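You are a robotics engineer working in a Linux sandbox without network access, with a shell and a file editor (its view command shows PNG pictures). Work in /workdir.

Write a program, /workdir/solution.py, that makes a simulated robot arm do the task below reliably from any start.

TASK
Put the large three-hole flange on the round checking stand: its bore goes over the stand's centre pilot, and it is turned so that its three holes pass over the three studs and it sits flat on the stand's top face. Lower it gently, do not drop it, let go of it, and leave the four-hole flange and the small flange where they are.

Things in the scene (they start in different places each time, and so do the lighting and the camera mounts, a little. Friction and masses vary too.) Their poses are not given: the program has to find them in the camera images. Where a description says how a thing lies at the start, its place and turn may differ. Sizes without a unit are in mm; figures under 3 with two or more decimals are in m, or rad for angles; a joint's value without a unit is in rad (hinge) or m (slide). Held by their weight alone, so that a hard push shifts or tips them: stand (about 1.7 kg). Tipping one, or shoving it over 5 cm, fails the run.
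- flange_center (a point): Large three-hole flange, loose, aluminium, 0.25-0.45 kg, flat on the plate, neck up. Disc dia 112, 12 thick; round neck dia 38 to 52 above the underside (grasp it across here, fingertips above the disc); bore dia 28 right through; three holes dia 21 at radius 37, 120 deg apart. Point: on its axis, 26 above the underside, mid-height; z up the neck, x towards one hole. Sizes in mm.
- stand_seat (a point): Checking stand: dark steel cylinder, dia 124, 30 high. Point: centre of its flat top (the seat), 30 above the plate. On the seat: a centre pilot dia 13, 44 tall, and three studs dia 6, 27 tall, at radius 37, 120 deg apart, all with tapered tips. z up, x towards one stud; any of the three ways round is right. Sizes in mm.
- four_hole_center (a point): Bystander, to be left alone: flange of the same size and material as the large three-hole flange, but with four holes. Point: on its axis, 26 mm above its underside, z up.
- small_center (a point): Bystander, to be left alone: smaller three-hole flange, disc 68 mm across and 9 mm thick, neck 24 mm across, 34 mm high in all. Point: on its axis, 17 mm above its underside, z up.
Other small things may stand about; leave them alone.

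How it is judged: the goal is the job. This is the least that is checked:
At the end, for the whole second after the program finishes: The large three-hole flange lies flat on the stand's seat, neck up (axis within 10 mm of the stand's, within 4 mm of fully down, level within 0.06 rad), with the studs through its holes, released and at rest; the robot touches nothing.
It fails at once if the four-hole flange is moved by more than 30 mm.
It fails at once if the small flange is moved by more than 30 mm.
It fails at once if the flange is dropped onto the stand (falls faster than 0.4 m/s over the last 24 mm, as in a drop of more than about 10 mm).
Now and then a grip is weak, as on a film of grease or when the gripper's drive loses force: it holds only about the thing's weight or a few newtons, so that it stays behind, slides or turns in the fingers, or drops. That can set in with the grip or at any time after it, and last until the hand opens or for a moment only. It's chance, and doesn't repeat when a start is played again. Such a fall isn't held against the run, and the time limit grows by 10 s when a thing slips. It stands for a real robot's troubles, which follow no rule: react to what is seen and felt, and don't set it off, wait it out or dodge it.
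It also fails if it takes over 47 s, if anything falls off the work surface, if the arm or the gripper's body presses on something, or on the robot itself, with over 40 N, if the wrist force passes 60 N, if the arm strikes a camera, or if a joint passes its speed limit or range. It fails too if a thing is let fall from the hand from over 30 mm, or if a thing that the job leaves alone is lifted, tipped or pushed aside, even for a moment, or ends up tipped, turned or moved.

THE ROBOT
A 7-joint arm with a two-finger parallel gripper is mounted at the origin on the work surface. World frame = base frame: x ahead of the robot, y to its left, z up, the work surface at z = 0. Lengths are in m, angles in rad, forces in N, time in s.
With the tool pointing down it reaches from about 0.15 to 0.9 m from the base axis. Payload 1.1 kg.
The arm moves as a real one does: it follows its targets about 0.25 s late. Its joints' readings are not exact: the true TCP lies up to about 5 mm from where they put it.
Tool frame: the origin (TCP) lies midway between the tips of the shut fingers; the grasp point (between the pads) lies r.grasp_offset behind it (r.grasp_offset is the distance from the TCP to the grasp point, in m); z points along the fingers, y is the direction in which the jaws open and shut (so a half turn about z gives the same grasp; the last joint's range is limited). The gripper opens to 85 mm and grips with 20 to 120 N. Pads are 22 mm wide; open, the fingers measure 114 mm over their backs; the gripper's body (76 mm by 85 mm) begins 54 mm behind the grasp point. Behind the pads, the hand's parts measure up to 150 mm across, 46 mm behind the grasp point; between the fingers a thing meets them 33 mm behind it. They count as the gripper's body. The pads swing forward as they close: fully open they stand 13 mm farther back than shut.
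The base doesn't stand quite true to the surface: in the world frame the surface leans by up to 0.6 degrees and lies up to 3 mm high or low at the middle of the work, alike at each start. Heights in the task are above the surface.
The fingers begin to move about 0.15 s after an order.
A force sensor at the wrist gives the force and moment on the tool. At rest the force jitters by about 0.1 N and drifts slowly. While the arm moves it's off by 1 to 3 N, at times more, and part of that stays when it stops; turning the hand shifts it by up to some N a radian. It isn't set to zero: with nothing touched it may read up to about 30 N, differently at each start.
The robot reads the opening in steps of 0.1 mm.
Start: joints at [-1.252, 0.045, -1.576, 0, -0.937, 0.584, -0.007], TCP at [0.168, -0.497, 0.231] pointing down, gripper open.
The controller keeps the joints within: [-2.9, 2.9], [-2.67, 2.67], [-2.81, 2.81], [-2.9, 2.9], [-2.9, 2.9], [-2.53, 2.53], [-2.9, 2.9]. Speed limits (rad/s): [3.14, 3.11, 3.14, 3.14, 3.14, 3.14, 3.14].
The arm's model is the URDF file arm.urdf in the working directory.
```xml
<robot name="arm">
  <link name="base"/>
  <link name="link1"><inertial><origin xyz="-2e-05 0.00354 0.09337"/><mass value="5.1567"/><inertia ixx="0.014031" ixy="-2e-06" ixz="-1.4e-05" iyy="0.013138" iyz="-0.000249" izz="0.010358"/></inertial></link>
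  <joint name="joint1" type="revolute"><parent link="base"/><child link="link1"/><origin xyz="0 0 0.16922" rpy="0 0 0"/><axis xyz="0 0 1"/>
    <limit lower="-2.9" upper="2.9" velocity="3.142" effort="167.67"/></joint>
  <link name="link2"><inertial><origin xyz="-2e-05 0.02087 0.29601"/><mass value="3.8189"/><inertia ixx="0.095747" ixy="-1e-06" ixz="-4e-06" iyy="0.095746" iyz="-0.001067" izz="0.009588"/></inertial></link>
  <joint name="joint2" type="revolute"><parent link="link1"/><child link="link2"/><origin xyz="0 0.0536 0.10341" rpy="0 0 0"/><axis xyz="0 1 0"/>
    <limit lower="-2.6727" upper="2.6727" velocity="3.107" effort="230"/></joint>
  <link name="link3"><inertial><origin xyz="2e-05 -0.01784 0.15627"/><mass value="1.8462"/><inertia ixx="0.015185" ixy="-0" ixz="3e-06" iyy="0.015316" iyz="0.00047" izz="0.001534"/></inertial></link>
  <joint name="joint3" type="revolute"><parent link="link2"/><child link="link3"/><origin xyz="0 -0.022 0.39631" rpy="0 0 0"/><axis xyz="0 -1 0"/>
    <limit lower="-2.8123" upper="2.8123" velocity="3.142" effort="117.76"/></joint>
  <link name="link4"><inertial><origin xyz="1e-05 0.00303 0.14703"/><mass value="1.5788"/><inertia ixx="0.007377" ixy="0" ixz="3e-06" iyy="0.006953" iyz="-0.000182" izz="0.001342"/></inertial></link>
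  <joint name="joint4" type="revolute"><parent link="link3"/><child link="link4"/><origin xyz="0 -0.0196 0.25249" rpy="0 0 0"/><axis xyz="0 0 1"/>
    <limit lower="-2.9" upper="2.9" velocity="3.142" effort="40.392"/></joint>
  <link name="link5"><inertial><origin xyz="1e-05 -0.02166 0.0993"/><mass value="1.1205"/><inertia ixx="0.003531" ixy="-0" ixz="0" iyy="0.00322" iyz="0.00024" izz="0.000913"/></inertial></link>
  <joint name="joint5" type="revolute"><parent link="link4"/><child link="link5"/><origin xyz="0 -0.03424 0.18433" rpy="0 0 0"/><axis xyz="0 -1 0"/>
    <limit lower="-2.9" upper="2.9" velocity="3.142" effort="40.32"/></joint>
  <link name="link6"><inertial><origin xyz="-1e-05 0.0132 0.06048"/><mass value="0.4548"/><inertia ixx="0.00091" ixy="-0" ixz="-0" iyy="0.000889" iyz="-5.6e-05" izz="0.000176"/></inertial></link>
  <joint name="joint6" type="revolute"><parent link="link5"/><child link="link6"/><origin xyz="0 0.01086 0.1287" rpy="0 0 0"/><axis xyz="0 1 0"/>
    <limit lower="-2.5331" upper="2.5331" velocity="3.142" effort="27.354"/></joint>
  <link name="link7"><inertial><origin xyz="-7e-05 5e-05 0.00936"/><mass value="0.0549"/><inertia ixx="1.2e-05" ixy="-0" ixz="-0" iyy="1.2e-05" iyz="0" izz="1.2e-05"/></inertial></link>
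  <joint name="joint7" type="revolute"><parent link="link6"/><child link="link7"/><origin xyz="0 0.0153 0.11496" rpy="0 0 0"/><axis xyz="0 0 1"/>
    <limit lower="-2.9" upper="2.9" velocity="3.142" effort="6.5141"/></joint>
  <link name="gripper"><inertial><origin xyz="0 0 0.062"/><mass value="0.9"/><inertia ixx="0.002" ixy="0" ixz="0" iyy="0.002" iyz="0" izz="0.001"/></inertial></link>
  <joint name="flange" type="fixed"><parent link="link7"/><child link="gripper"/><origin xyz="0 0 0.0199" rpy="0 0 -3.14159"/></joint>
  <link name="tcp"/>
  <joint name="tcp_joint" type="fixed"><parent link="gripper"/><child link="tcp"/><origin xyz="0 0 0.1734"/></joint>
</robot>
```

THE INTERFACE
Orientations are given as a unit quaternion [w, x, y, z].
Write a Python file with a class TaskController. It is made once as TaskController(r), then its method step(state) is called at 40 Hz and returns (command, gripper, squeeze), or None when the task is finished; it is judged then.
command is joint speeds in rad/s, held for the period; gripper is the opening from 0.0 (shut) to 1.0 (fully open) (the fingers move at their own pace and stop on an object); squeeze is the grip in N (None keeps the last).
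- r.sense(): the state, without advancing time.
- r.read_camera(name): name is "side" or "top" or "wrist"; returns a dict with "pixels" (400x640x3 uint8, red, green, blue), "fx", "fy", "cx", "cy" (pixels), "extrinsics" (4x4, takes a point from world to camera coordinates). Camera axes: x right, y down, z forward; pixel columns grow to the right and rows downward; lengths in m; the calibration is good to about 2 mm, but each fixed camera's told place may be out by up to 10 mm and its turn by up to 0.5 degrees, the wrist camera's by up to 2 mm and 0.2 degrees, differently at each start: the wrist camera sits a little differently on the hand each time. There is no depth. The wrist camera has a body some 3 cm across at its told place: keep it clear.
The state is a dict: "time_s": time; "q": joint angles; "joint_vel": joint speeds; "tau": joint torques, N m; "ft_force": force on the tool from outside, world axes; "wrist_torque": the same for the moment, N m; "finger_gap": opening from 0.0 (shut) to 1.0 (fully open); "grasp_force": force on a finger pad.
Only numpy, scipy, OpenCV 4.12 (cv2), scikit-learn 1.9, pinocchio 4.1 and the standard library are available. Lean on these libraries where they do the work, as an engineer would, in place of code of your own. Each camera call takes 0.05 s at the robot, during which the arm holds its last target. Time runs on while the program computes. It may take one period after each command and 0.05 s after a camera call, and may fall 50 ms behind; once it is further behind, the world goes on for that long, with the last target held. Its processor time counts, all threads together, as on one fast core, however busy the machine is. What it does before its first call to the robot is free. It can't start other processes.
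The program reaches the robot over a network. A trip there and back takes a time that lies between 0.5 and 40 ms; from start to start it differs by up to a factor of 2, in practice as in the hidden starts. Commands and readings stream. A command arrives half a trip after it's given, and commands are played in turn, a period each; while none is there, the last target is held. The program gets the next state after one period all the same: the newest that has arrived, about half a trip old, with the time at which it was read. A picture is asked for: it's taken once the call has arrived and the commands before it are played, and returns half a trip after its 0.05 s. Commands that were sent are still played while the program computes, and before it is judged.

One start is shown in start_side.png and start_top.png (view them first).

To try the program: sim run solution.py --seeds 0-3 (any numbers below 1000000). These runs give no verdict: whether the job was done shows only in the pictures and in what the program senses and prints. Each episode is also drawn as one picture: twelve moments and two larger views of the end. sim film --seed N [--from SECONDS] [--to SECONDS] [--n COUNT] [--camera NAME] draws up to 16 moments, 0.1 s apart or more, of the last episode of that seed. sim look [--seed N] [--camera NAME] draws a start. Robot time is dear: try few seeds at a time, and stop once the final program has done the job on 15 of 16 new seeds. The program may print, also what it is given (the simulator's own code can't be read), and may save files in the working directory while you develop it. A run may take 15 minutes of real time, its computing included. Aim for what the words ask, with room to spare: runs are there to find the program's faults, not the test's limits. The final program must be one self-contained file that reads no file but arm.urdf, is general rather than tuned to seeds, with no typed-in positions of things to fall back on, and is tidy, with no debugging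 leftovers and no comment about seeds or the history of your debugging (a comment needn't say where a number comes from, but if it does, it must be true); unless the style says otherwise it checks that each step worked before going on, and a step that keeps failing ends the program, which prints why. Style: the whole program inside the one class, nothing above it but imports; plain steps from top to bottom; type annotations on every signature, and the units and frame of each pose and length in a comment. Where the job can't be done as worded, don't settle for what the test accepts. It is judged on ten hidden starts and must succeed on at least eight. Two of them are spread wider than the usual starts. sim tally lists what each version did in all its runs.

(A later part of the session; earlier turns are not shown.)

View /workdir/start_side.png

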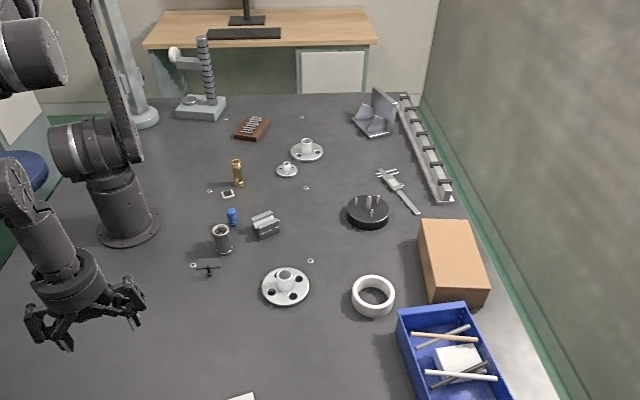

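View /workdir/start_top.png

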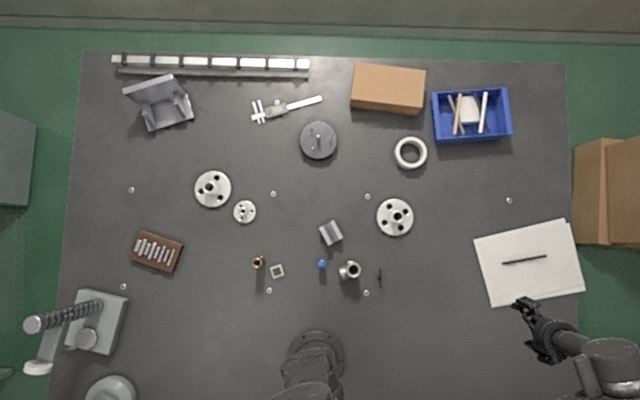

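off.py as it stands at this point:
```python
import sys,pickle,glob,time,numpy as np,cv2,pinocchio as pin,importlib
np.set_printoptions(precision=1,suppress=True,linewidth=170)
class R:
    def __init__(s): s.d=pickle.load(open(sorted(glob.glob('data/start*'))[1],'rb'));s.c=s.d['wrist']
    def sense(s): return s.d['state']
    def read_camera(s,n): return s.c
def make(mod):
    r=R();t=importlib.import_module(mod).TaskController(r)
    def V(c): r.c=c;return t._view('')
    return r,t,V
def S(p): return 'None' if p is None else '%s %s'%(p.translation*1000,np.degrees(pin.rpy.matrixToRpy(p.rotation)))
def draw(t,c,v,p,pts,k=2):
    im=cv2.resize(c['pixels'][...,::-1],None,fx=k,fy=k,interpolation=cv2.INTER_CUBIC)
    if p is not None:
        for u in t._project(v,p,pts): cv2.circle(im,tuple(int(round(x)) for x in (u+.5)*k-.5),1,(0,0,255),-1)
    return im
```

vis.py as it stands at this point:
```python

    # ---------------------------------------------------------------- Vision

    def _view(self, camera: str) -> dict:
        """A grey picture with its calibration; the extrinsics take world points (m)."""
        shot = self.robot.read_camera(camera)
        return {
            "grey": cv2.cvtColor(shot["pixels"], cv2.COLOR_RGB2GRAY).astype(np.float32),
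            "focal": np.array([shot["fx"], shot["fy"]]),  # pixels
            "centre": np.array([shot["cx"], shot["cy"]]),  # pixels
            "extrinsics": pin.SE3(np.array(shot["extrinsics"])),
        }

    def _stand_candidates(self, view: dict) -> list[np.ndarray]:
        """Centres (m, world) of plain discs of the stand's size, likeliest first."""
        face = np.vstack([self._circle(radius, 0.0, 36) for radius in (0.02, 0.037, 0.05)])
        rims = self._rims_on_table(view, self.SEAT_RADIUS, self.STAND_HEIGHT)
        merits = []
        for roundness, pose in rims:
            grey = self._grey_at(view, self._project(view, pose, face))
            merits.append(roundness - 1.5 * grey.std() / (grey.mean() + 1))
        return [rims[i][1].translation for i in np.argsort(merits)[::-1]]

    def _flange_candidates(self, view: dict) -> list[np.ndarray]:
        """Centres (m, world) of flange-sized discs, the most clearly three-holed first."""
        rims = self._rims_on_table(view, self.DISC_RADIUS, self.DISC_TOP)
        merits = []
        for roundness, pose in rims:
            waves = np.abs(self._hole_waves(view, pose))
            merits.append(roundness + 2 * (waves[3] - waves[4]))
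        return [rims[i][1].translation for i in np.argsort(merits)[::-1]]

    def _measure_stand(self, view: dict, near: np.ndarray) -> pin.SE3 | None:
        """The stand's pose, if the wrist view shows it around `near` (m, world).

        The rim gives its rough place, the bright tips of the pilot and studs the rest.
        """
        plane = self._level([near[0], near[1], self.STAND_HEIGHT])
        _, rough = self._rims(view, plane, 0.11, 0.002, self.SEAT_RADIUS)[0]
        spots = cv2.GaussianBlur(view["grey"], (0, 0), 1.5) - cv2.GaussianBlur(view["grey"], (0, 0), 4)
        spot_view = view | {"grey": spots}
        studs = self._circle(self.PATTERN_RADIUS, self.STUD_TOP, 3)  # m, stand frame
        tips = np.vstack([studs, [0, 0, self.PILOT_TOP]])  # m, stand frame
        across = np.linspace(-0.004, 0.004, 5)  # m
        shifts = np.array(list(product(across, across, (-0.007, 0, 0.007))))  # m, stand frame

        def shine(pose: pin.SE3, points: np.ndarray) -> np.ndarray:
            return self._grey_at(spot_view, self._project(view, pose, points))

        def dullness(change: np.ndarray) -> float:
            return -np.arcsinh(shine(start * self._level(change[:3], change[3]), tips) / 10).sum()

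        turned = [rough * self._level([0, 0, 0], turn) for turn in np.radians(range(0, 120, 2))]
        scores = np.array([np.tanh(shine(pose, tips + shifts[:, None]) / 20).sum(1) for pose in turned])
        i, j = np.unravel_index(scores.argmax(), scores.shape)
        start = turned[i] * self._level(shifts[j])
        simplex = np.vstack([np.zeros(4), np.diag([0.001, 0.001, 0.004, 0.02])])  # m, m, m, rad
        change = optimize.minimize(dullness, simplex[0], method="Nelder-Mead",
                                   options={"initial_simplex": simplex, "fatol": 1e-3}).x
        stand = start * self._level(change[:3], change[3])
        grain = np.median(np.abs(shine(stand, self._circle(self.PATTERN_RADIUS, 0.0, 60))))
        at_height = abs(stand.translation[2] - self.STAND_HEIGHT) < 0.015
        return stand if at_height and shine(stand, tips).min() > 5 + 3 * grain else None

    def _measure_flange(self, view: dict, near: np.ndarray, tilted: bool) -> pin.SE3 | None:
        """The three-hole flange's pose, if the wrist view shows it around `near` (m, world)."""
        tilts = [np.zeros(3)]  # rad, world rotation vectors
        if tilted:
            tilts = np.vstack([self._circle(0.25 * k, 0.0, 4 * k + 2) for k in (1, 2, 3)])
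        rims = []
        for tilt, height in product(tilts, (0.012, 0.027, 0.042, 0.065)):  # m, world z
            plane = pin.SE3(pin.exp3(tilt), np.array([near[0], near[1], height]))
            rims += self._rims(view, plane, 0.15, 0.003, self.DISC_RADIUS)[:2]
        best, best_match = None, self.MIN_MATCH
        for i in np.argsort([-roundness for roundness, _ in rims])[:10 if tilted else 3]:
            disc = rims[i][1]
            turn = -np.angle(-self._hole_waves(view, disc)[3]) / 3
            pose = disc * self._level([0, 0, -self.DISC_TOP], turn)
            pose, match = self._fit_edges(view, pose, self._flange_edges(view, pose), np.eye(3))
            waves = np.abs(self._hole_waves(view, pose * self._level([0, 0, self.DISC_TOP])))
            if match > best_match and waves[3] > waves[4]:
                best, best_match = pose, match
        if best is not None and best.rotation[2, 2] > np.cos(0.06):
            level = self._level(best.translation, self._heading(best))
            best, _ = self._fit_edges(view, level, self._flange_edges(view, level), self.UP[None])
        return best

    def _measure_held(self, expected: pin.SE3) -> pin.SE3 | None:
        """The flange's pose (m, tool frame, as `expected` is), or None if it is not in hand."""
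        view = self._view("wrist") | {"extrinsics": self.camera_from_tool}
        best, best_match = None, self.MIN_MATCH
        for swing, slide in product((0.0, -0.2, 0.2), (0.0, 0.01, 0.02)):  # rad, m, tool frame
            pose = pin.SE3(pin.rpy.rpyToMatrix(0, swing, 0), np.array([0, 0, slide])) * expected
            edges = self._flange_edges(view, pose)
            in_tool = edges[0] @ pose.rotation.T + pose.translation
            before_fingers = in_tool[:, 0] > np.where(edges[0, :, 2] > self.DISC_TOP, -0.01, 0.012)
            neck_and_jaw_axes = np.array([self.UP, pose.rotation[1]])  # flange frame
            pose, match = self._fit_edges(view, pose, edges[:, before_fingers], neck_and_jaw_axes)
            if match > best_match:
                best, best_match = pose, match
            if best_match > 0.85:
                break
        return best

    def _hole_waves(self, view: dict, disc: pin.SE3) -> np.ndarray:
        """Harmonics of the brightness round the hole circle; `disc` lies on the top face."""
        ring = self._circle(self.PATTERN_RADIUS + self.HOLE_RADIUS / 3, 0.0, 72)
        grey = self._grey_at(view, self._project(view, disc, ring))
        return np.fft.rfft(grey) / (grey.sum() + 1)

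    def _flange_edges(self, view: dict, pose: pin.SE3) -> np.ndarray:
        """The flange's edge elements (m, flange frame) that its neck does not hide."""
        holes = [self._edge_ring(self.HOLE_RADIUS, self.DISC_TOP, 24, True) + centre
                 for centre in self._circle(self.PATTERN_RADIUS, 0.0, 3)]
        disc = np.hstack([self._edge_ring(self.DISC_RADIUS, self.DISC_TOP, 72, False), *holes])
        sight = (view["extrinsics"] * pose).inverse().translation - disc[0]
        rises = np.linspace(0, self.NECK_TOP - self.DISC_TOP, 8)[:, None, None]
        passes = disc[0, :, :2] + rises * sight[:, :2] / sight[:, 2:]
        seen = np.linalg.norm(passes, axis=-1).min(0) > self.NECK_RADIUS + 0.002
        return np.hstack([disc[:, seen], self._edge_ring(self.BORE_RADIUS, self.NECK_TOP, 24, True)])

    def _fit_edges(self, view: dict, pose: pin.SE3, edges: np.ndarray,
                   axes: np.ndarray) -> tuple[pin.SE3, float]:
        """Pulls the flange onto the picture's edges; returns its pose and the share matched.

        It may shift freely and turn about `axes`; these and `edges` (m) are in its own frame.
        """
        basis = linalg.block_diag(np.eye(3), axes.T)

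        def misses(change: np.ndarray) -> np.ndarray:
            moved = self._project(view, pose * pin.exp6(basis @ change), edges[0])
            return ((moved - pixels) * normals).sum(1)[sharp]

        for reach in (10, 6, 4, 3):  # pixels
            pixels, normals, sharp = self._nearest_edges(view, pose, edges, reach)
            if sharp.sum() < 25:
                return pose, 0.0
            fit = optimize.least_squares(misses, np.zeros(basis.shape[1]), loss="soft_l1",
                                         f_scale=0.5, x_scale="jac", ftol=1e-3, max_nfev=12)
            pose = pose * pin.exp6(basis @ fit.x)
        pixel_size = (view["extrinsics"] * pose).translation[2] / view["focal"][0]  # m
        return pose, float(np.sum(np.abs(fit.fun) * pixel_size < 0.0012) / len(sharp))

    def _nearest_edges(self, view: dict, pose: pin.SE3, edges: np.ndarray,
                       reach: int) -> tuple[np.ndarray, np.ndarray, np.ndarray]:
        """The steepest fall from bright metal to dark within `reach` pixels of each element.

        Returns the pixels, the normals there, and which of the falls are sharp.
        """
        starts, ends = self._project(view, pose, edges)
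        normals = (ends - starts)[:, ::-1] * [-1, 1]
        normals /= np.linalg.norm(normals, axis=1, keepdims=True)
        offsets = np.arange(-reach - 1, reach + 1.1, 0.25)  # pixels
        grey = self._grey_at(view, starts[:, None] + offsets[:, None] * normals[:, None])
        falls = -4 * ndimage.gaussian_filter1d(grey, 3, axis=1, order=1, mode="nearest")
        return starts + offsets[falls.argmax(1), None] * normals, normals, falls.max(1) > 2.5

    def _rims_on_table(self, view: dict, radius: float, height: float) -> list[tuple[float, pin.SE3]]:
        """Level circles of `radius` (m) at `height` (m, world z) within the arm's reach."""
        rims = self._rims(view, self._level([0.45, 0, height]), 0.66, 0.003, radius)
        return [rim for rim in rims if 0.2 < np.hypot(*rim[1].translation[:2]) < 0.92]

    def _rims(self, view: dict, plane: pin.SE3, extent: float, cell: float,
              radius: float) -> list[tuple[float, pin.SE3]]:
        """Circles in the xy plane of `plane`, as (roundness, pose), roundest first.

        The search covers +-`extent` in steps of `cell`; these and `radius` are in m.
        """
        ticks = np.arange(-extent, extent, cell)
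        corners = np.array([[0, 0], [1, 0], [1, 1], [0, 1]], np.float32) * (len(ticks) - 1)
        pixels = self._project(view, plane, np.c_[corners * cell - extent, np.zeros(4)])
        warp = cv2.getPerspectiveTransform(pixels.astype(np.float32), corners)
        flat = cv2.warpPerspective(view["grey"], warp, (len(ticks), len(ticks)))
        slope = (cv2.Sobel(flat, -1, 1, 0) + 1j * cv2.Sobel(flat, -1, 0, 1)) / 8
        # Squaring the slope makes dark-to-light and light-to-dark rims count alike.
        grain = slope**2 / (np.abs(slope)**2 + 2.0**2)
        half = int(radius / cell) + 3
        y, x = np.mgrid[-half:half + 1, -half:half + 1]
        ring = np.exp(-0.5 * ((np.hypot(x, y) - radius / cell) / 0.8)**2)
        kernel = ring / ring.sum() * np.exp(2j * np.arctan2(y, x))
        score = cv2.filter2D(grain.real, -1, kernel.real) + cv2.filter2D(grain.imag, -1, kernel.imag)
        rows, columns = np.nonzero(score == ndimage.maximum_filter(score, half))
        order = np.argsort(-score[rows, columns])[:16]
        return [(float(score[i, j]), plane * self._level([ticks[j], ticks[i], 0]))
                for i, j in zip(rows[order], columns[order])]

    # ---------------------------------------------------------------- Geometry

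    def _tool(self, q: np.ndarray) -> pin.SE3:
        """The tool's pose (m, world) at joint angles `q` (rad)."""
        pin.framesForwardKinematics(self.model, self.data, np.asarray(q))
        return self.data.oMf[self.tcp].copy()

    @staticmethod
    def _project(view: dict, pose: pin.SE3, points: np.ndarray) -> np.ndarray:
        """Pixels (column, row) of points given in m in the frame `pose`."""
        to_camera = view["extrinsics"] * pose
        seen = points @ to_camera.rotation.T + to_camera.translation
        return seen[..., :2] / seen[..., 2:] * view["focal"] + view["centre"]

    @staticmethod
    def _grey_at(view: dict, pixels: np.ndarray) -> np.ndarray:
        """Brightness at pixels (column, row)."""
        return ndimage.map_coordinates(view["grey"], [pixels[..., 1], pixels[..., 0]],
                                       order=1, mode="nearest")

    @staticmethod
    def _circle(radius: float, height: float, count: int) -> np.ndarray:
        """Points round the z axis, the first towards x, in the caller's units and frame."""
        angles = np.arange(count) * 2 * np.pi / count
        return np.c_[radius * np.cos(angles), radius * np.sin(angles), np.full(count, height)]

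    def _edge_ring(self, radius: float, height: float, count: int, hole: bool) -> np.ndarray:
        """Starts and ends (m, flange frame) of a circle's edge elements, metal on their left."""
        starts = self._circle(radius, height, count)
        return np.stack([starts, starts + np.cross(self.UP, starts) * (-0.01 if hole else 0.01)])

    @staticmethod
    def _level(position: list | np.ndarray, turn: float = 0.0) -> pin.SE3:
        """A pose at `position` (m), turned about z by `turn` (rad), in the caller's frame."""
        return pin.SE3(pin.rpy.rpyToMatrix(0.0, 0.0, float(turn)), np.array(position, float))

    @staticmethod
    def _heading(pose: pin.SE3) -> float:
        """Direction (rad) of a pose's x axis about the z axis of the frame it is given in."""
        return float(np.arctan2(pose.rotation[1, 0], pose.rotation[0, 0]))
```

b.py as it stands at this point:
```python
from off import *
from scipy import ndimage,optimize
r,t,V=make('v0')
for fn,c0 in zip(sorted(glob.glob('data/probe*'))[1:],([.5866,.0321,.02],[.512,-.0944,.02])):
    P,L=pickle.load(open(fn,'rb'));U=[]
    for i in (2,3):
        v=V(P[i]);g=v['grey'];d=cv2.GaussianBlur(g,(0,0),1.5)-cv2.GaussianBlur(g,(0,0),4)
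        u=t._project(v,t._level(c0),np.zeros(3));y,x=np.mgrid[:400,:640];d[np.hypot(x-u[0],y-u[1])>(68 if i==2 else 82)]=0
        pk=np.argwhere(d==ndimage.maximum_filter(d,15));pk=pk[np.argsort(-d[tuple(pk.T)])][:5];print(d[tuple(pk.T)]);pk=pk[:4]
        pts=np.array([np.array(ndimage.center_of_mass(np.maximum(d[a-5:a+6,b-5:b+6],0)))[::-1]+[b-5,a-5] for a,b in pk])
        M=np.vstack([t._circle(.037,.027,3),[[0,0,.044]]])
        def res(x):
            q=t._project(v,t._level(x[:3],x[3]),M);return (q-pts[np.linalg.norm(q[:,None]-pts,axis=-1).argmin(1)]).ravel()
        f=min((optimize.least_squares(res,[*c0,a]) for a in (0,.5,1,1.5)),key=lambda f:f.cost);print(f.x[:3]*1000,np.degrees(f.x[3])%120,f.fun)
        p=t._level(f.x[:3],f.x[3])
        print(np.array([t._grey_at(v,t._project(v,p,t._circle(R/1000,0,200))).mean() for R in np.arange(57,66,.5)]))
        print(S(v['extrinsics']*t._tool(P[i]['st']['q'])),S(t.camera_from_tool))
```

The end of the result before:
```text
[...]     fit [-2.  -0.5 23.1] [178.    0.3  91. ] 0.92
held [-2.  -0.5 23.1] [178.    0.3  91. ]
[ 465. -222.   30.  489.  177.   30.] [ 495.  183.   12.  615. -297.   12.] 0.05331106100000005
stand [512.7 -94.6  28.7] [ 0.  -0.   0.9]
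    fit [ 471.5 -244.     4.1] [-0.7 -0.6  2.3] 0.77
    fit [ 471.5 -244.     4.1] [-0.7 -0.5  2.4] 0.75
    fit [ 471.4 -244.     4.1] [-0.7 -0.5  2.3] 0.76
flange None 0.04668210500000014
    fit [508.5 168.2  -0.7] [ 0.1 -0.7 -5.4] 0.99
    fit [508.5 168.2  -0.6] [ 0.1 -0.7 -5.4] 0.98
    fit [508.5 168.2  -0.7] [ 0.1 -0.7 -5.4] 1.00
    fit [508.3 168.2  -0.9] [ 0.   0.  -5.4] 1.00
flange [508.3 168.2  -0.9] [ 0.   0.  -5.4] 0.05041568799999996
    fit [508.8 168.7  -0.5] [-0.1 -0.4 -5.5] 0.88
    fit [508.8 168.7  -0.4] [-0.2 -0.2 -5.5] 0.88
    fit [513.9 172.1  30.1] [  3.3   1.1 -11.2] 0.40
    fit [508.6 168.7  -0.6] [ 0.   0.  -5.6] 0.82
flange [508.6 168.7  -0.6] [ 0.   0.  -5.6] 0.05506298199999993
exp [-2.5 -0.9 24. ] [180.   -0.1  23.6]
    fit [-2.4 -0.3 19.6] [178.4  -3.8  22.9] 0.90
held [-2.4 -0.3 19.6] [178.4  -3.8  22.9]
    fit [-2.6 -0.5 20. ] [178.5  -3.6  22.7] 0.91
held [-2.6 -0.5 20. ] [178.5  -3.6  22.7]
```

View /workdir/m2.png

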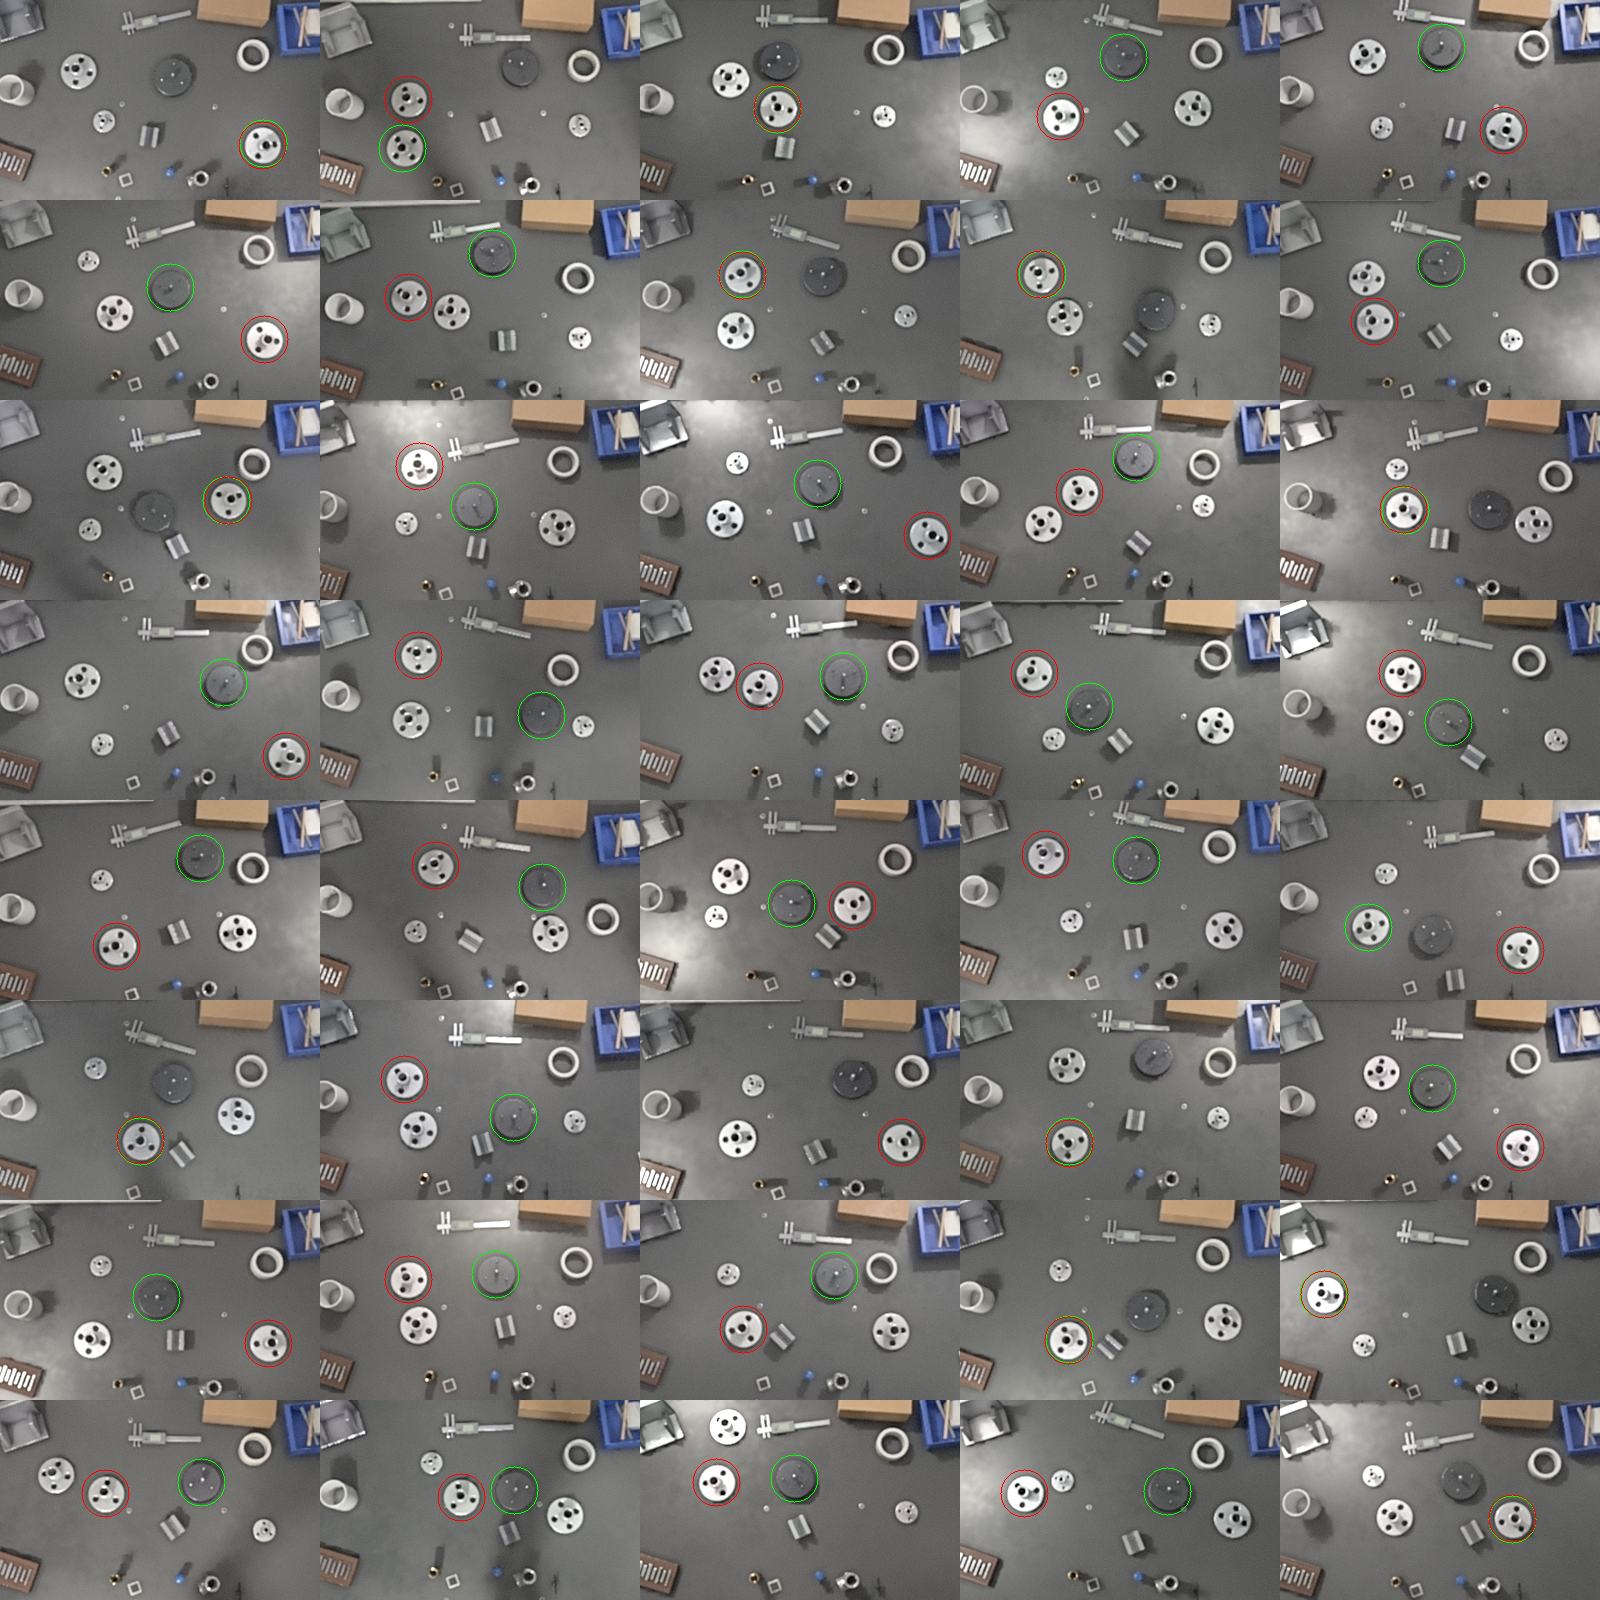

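```bash
cd /workdir; python - <<'E'
s=open('vis.py').read()
s=s.replace('''            merits.append(roundness - 1.5 * grey.std() / (grey.mean() + 1))
''','''            table = np.median(self._grey_at(view, self._project(view, pose, surround)))
            merits.append(roundness - max(np.percentile(grey, 85) / (table + 1), 1.2)
                          - grey.std() / (grey.mean() + 1))
''').replace('''        rims = self._rims_on_table(view, self.SEAT''','''        surround = self._circle(self.SEAT_RADIUS + 0.025, -self.STAND_HEIGHT, 36)
        rims = self._rims_on_table(view, self.SEAT''').replace('of plain discs','of plain, dark discs').replace('''        face = np.vstack''','''        # Sample points on the seat and on the table round it: m, stand frame.
        face = np.vstack''')
open('vis.py','w').write(s)
E
cat head.py vis.py > v0.py; OMP_NUM_THREADS=1 python a.py >/dev/null
cat > b.py <<'E'
from off import *
r,t,V=make('v0')
for fn in sorted(glob.glob('data/probe*'))[1:]:
    P,L=pickle.load(open(fn,'rb'))
    q=t._measure_flange(V(P[5]),t._tool(P[5]['st']['q']).act(np.array([.025,0,0])),False)
    for i in (5,6,7):
        v=V(P[i])
        for n,e in [('rim',t._edge_ring(.055,.012,24,False)),('bore',t._edge_ring(.014,.052,24,True))]+[('hole',t._edge_ring(.0105,.012,24,True)+c) for c in t._circle(.037,0,3)]:
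            px,nr,sh=t._nearest_edges(v,q,e,6);d=((px-t._project(v,q,e[0]))*nr).sum(1)*(v['extrinsics']*q).act(e[0].mean(0))[2]/.314
            print(i,n,'%.2f'%np.median(d),d)
E
python b.py
```

View /workdir/m2.png

```text
5 rim 0.20 [ 0.4  0.8  1.   1.   0.8  0.8  1.  -1.2  0.4 -1.  -0.2  0.   0.2  0.4  0.4  0.2  0.2 -0.2 -0.4 -0.4 -0.4 -0.2 -0.4 -0.2]
5 bore -0.17 [ 0.2  0.   0.  -0.2 -0.5 -0.2 -0.2  0.2  0.2  0.2  0.2 -0.2  0.  -1.7 -1.2  0.  -0.2 -4.1  0.2 -0.3 -0.7  0.  -0.2 -0.3]
5 hole 0.00 [ 0.4  0.2  0.2  0.2  0.   0.2  0.   0.   0.2  0.2  0.   0.  -1.  -0.6 -1.  -0.2 -0.2  0.2 -0.2 -0.2 -0.2  0.   0.2  0.2]
5 hole 0.00 [-0.2  0.4  0.   0.2  0.   0.   0.2  0.4 -0.2  0.2  0.4  0.   0.  -0.2 -0.2  0.2 -0.6 -0.2 -1.5  0.  -1.3 -0.2 -0.6 -0.2]
5 hole 0.10 [-0.4  0.6  3.3  3.3  3.3  2.9  1.   0.  -0.2  0.8 -1.2 -0.8  0.2 -0.2  0.4  0.4  0.   0.2  0.  -0.2 -0.4 -0.2 -0.4  0.2]
6 rim -0.27 [ 0.8 -0.8  1.   0.8  1.   1.   1.1 -1.2  1.1 -0.5 -0.3 -0.3 -0.1 -0.1 -0.1 -0.4  0.3 -2.2 -0.7 -1.  -0.8 -0.8 -1.9 -3.6]
6 bore -0.11 [ 0.3  0.2  0.2  0.2  0.1 -0.4 -1.9 -2.1 -2.2 -2.3 -0.2 -1.4 -0.1 -0.1 -0.4 -0.4  0.2 -0.4  0.2 -0.4  0.  -0.1  0.1  0.1]
6 hole 0.14 [ 0.4  0.3  0.1  0.1 -0.4  0.1  0.   0.   0.   0.  -0.1 -0.1 -0.1  0.1  0.   0.1  0.1  0.4  0.1  0.1  0.1  0.3  0.8  0.5]
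6 hole 0.13 [ 0.4  0.4  0.3 -0.1  0.1 -0.5  0.3  0.3 -1.7  0.1  0.  -0.4  0.  -0.1  0.1  0.   0.1  0.1  0.3  0.1 -1.6  0.1  0.4  0.5]
6 hole -1.16 [-1.3 -4.1 -3.6 -3.6 -1.6 -4.1  2.   0.1 -3.9 -1.4 -2.6 -1.   2.2  2.6  2.2  1.6  2.   1.   0.  -1.9 -3.5  3.5  3.5 -3.8]
7 rim 0.48 [ 0.3  0.4  0.5  0.8  1.1  1.4 -0.8 -0.4  1.5  0.3  0.5  0.5  0.5  0.3  1.1  1.9 -3.6 -0.7 -0.8 -0.8 -0.1  2.6  0.7 -1.4]
7 bore 0.00 [ 0.  -0.4  0.3  0.3  0.  -0.2 -0.3 -2.5 -2.6 -1.7 -1.5 -1.7 -1.6 -0.9 -0.9  0.1  0.2  0.3  0.3  0.5  0.5  0.5  0.5  0.3]
7 hole 0.00 [ 1.1  0.8  0.5  0.   0.  -0.1 -0.4 -0.5 -0.8 -0.7 -0.8 -2.9 -2.2 -3.   3.6 -1.6 -2.6  0.5  0.5  0.5  0.8  0.8  1.1  1.1]
7 hole -0.32 [ 0.8  0.8  0.5 -0.3 -0.5 -1.  -0.6 -0.4 -1.9 -0.6 -0.5 -0.6 -1.3 -0.5 -1.7  0.1  0.3  0.3  0.4  0.  -0.6  0.8  0.6  0.9]
7 hole -0.07 [ 2.7  4.  -2.5  3.5 -2.7  4.  -4.  -0.3  0.4 -0.6 -3.5 -2.3 -1.3  1.   1.6  1.9  0.   1.2 -0.1 -1.4 -3.5  1.7 -0.7  3.9]
5 rim 0.19 [ 0.6 -0.8  0.2  0.   0.6  0.6  0.6  0.2  0.8  0.  -0.2 -0.4 -0.2 -0.4 -0.4 -0.2  0.8  0.4  0.8  0.8  0.6  0.4  0.2  0. ]
5 bore 0.33 [ 0.5  0.7  0.7  0.5  0.5  0.3  0.3  0.  -0.2 -0.2  0.  -0.2 -0.3 -0.3  0.2  0.3  0.7  0.7  0.5  0.2 -0.3  0.3  0.7  0.5]
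5 hole 0.47 [ 0.9  0.9  0.7  0.7  0.6  0.4  0.4  0.4  0.2  0.   0.   0.  -0.4 -0.4 -0.4  0.   0.4  0.6  0.7  0.7  0.6  0.7  0.6  0.9]
5 hole 0.19 [ 0.4  0.8  0.8  0.8  0.6  0.8  0.4  0.6  0.4  0.4  0.2  0.4  0.2 -0.2  0.   0.2  0.2  0.2  0.   0.  -0.4 -0.6 -1.  -0.8]
5 hole 0.60 [ 0.4  0.4  0.2  0.4  1.2  1.6  0.6 -0.2  0.2  0.6  0.6  0.2  0.2  0.2  0.6  0.6  1.   1.   0.8  0.4  0.4  0.8  0.6  0.6]
6 rim 0.55 [ 0.7  0.4  0.7  1.   1.   0.5  0.7  0.8  1.4  0.7  0.7 -1.2  0.7 -3.3 -1.  -1.2  0.4  0.5  3.3 -1.   0.4  0.4  0.4  0.4]
6 bore -0.37 [-1.6  0.   0.  -2.2 -2.  -1.8 -1.6 -1.5 -1.6 -1.4  1.2  1.  -0.7  0.1  0.6  0.6  0.6  0.7  0.5  0.5 -1.6  0.3 -1.5 -1.4]
6 hole 0.19 [-1.   0.4  0.4  0.4  0.1 -0.1  0.  -0.1 -0.1 -0.3 -0.4 -0.3 -0.3 -0.3  0.   0.4  0.5  0.6  0.6  0.8  0.3  0.6  0.8  0.6]
6 hole 0.28 [-1.5  0.6  0.6  0.6  0.6  0.6  0.3  0.3  0.1  0.3  0.4  0.1  0.1  0.3  0.3  0.3 -0.3  0.   0.6 -0.3 -2.1  0.3 -2.1 -1.7]
6 hole 0.72 [0.3 0.1 0.  0.  2.  2.4 1.6 1.9 1.9 3.5 2.6 0.6 0.4 0.4 0.7 0.9 0.9 0.7 0.7 0.7 0.7 0.7 0.6 0.4]
7 rim 0.82 [ 1.2  1.1  0.8  1.1  1.   0.7  0.5  0.4  0.3 -2.1  0.8 -1.5  0.3 -0.1  2.9  0.  -0.7  1.4 -0.3  0.8  1.   1.1  1.1  1. ]
7 bore -0.96 [-2.  -1.7 -0.3 -1.6 -0.5 -2.8  1.4 -1.1 -1.2 -1.1 -0.9 -0.3  0.1  0.3  0.5  0.5 -2.3  2.8  1.9  1.5 -2.1 -1.3 -2.1 -1.8]
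7 hole 0.26 [-1.5  0.1  0.1  0.3  0.1  0.   0.   0.1  0.4  0.3  0.4  0.4  0.3  0.3  0.3  0.5  0.5  0.8  0.4  0.3  0.1  0.4  0.1  0. ]
7 hole -0.34 [-2.3  0.3  0.3  0.4  0.4  0.6  0.4  0.7 -0.3 -2.9  2.6  1.7 -3.3 -2.1  1.7 -2.1 -0.7 -0.4 -0.6 -0.4 -2.5 -1.  -3.9  1. ]
7 hole 0.86 [ 2.3 -2.3 -2.6 -1.6 -2.4  1.7  2.   1.6  1.  -2.   1.   2.6  2.9  3.3  2.6  2.3  0.7 -2.7 -1.7 -1.4 -2.3  1.3 -0.6 -0.7]
```

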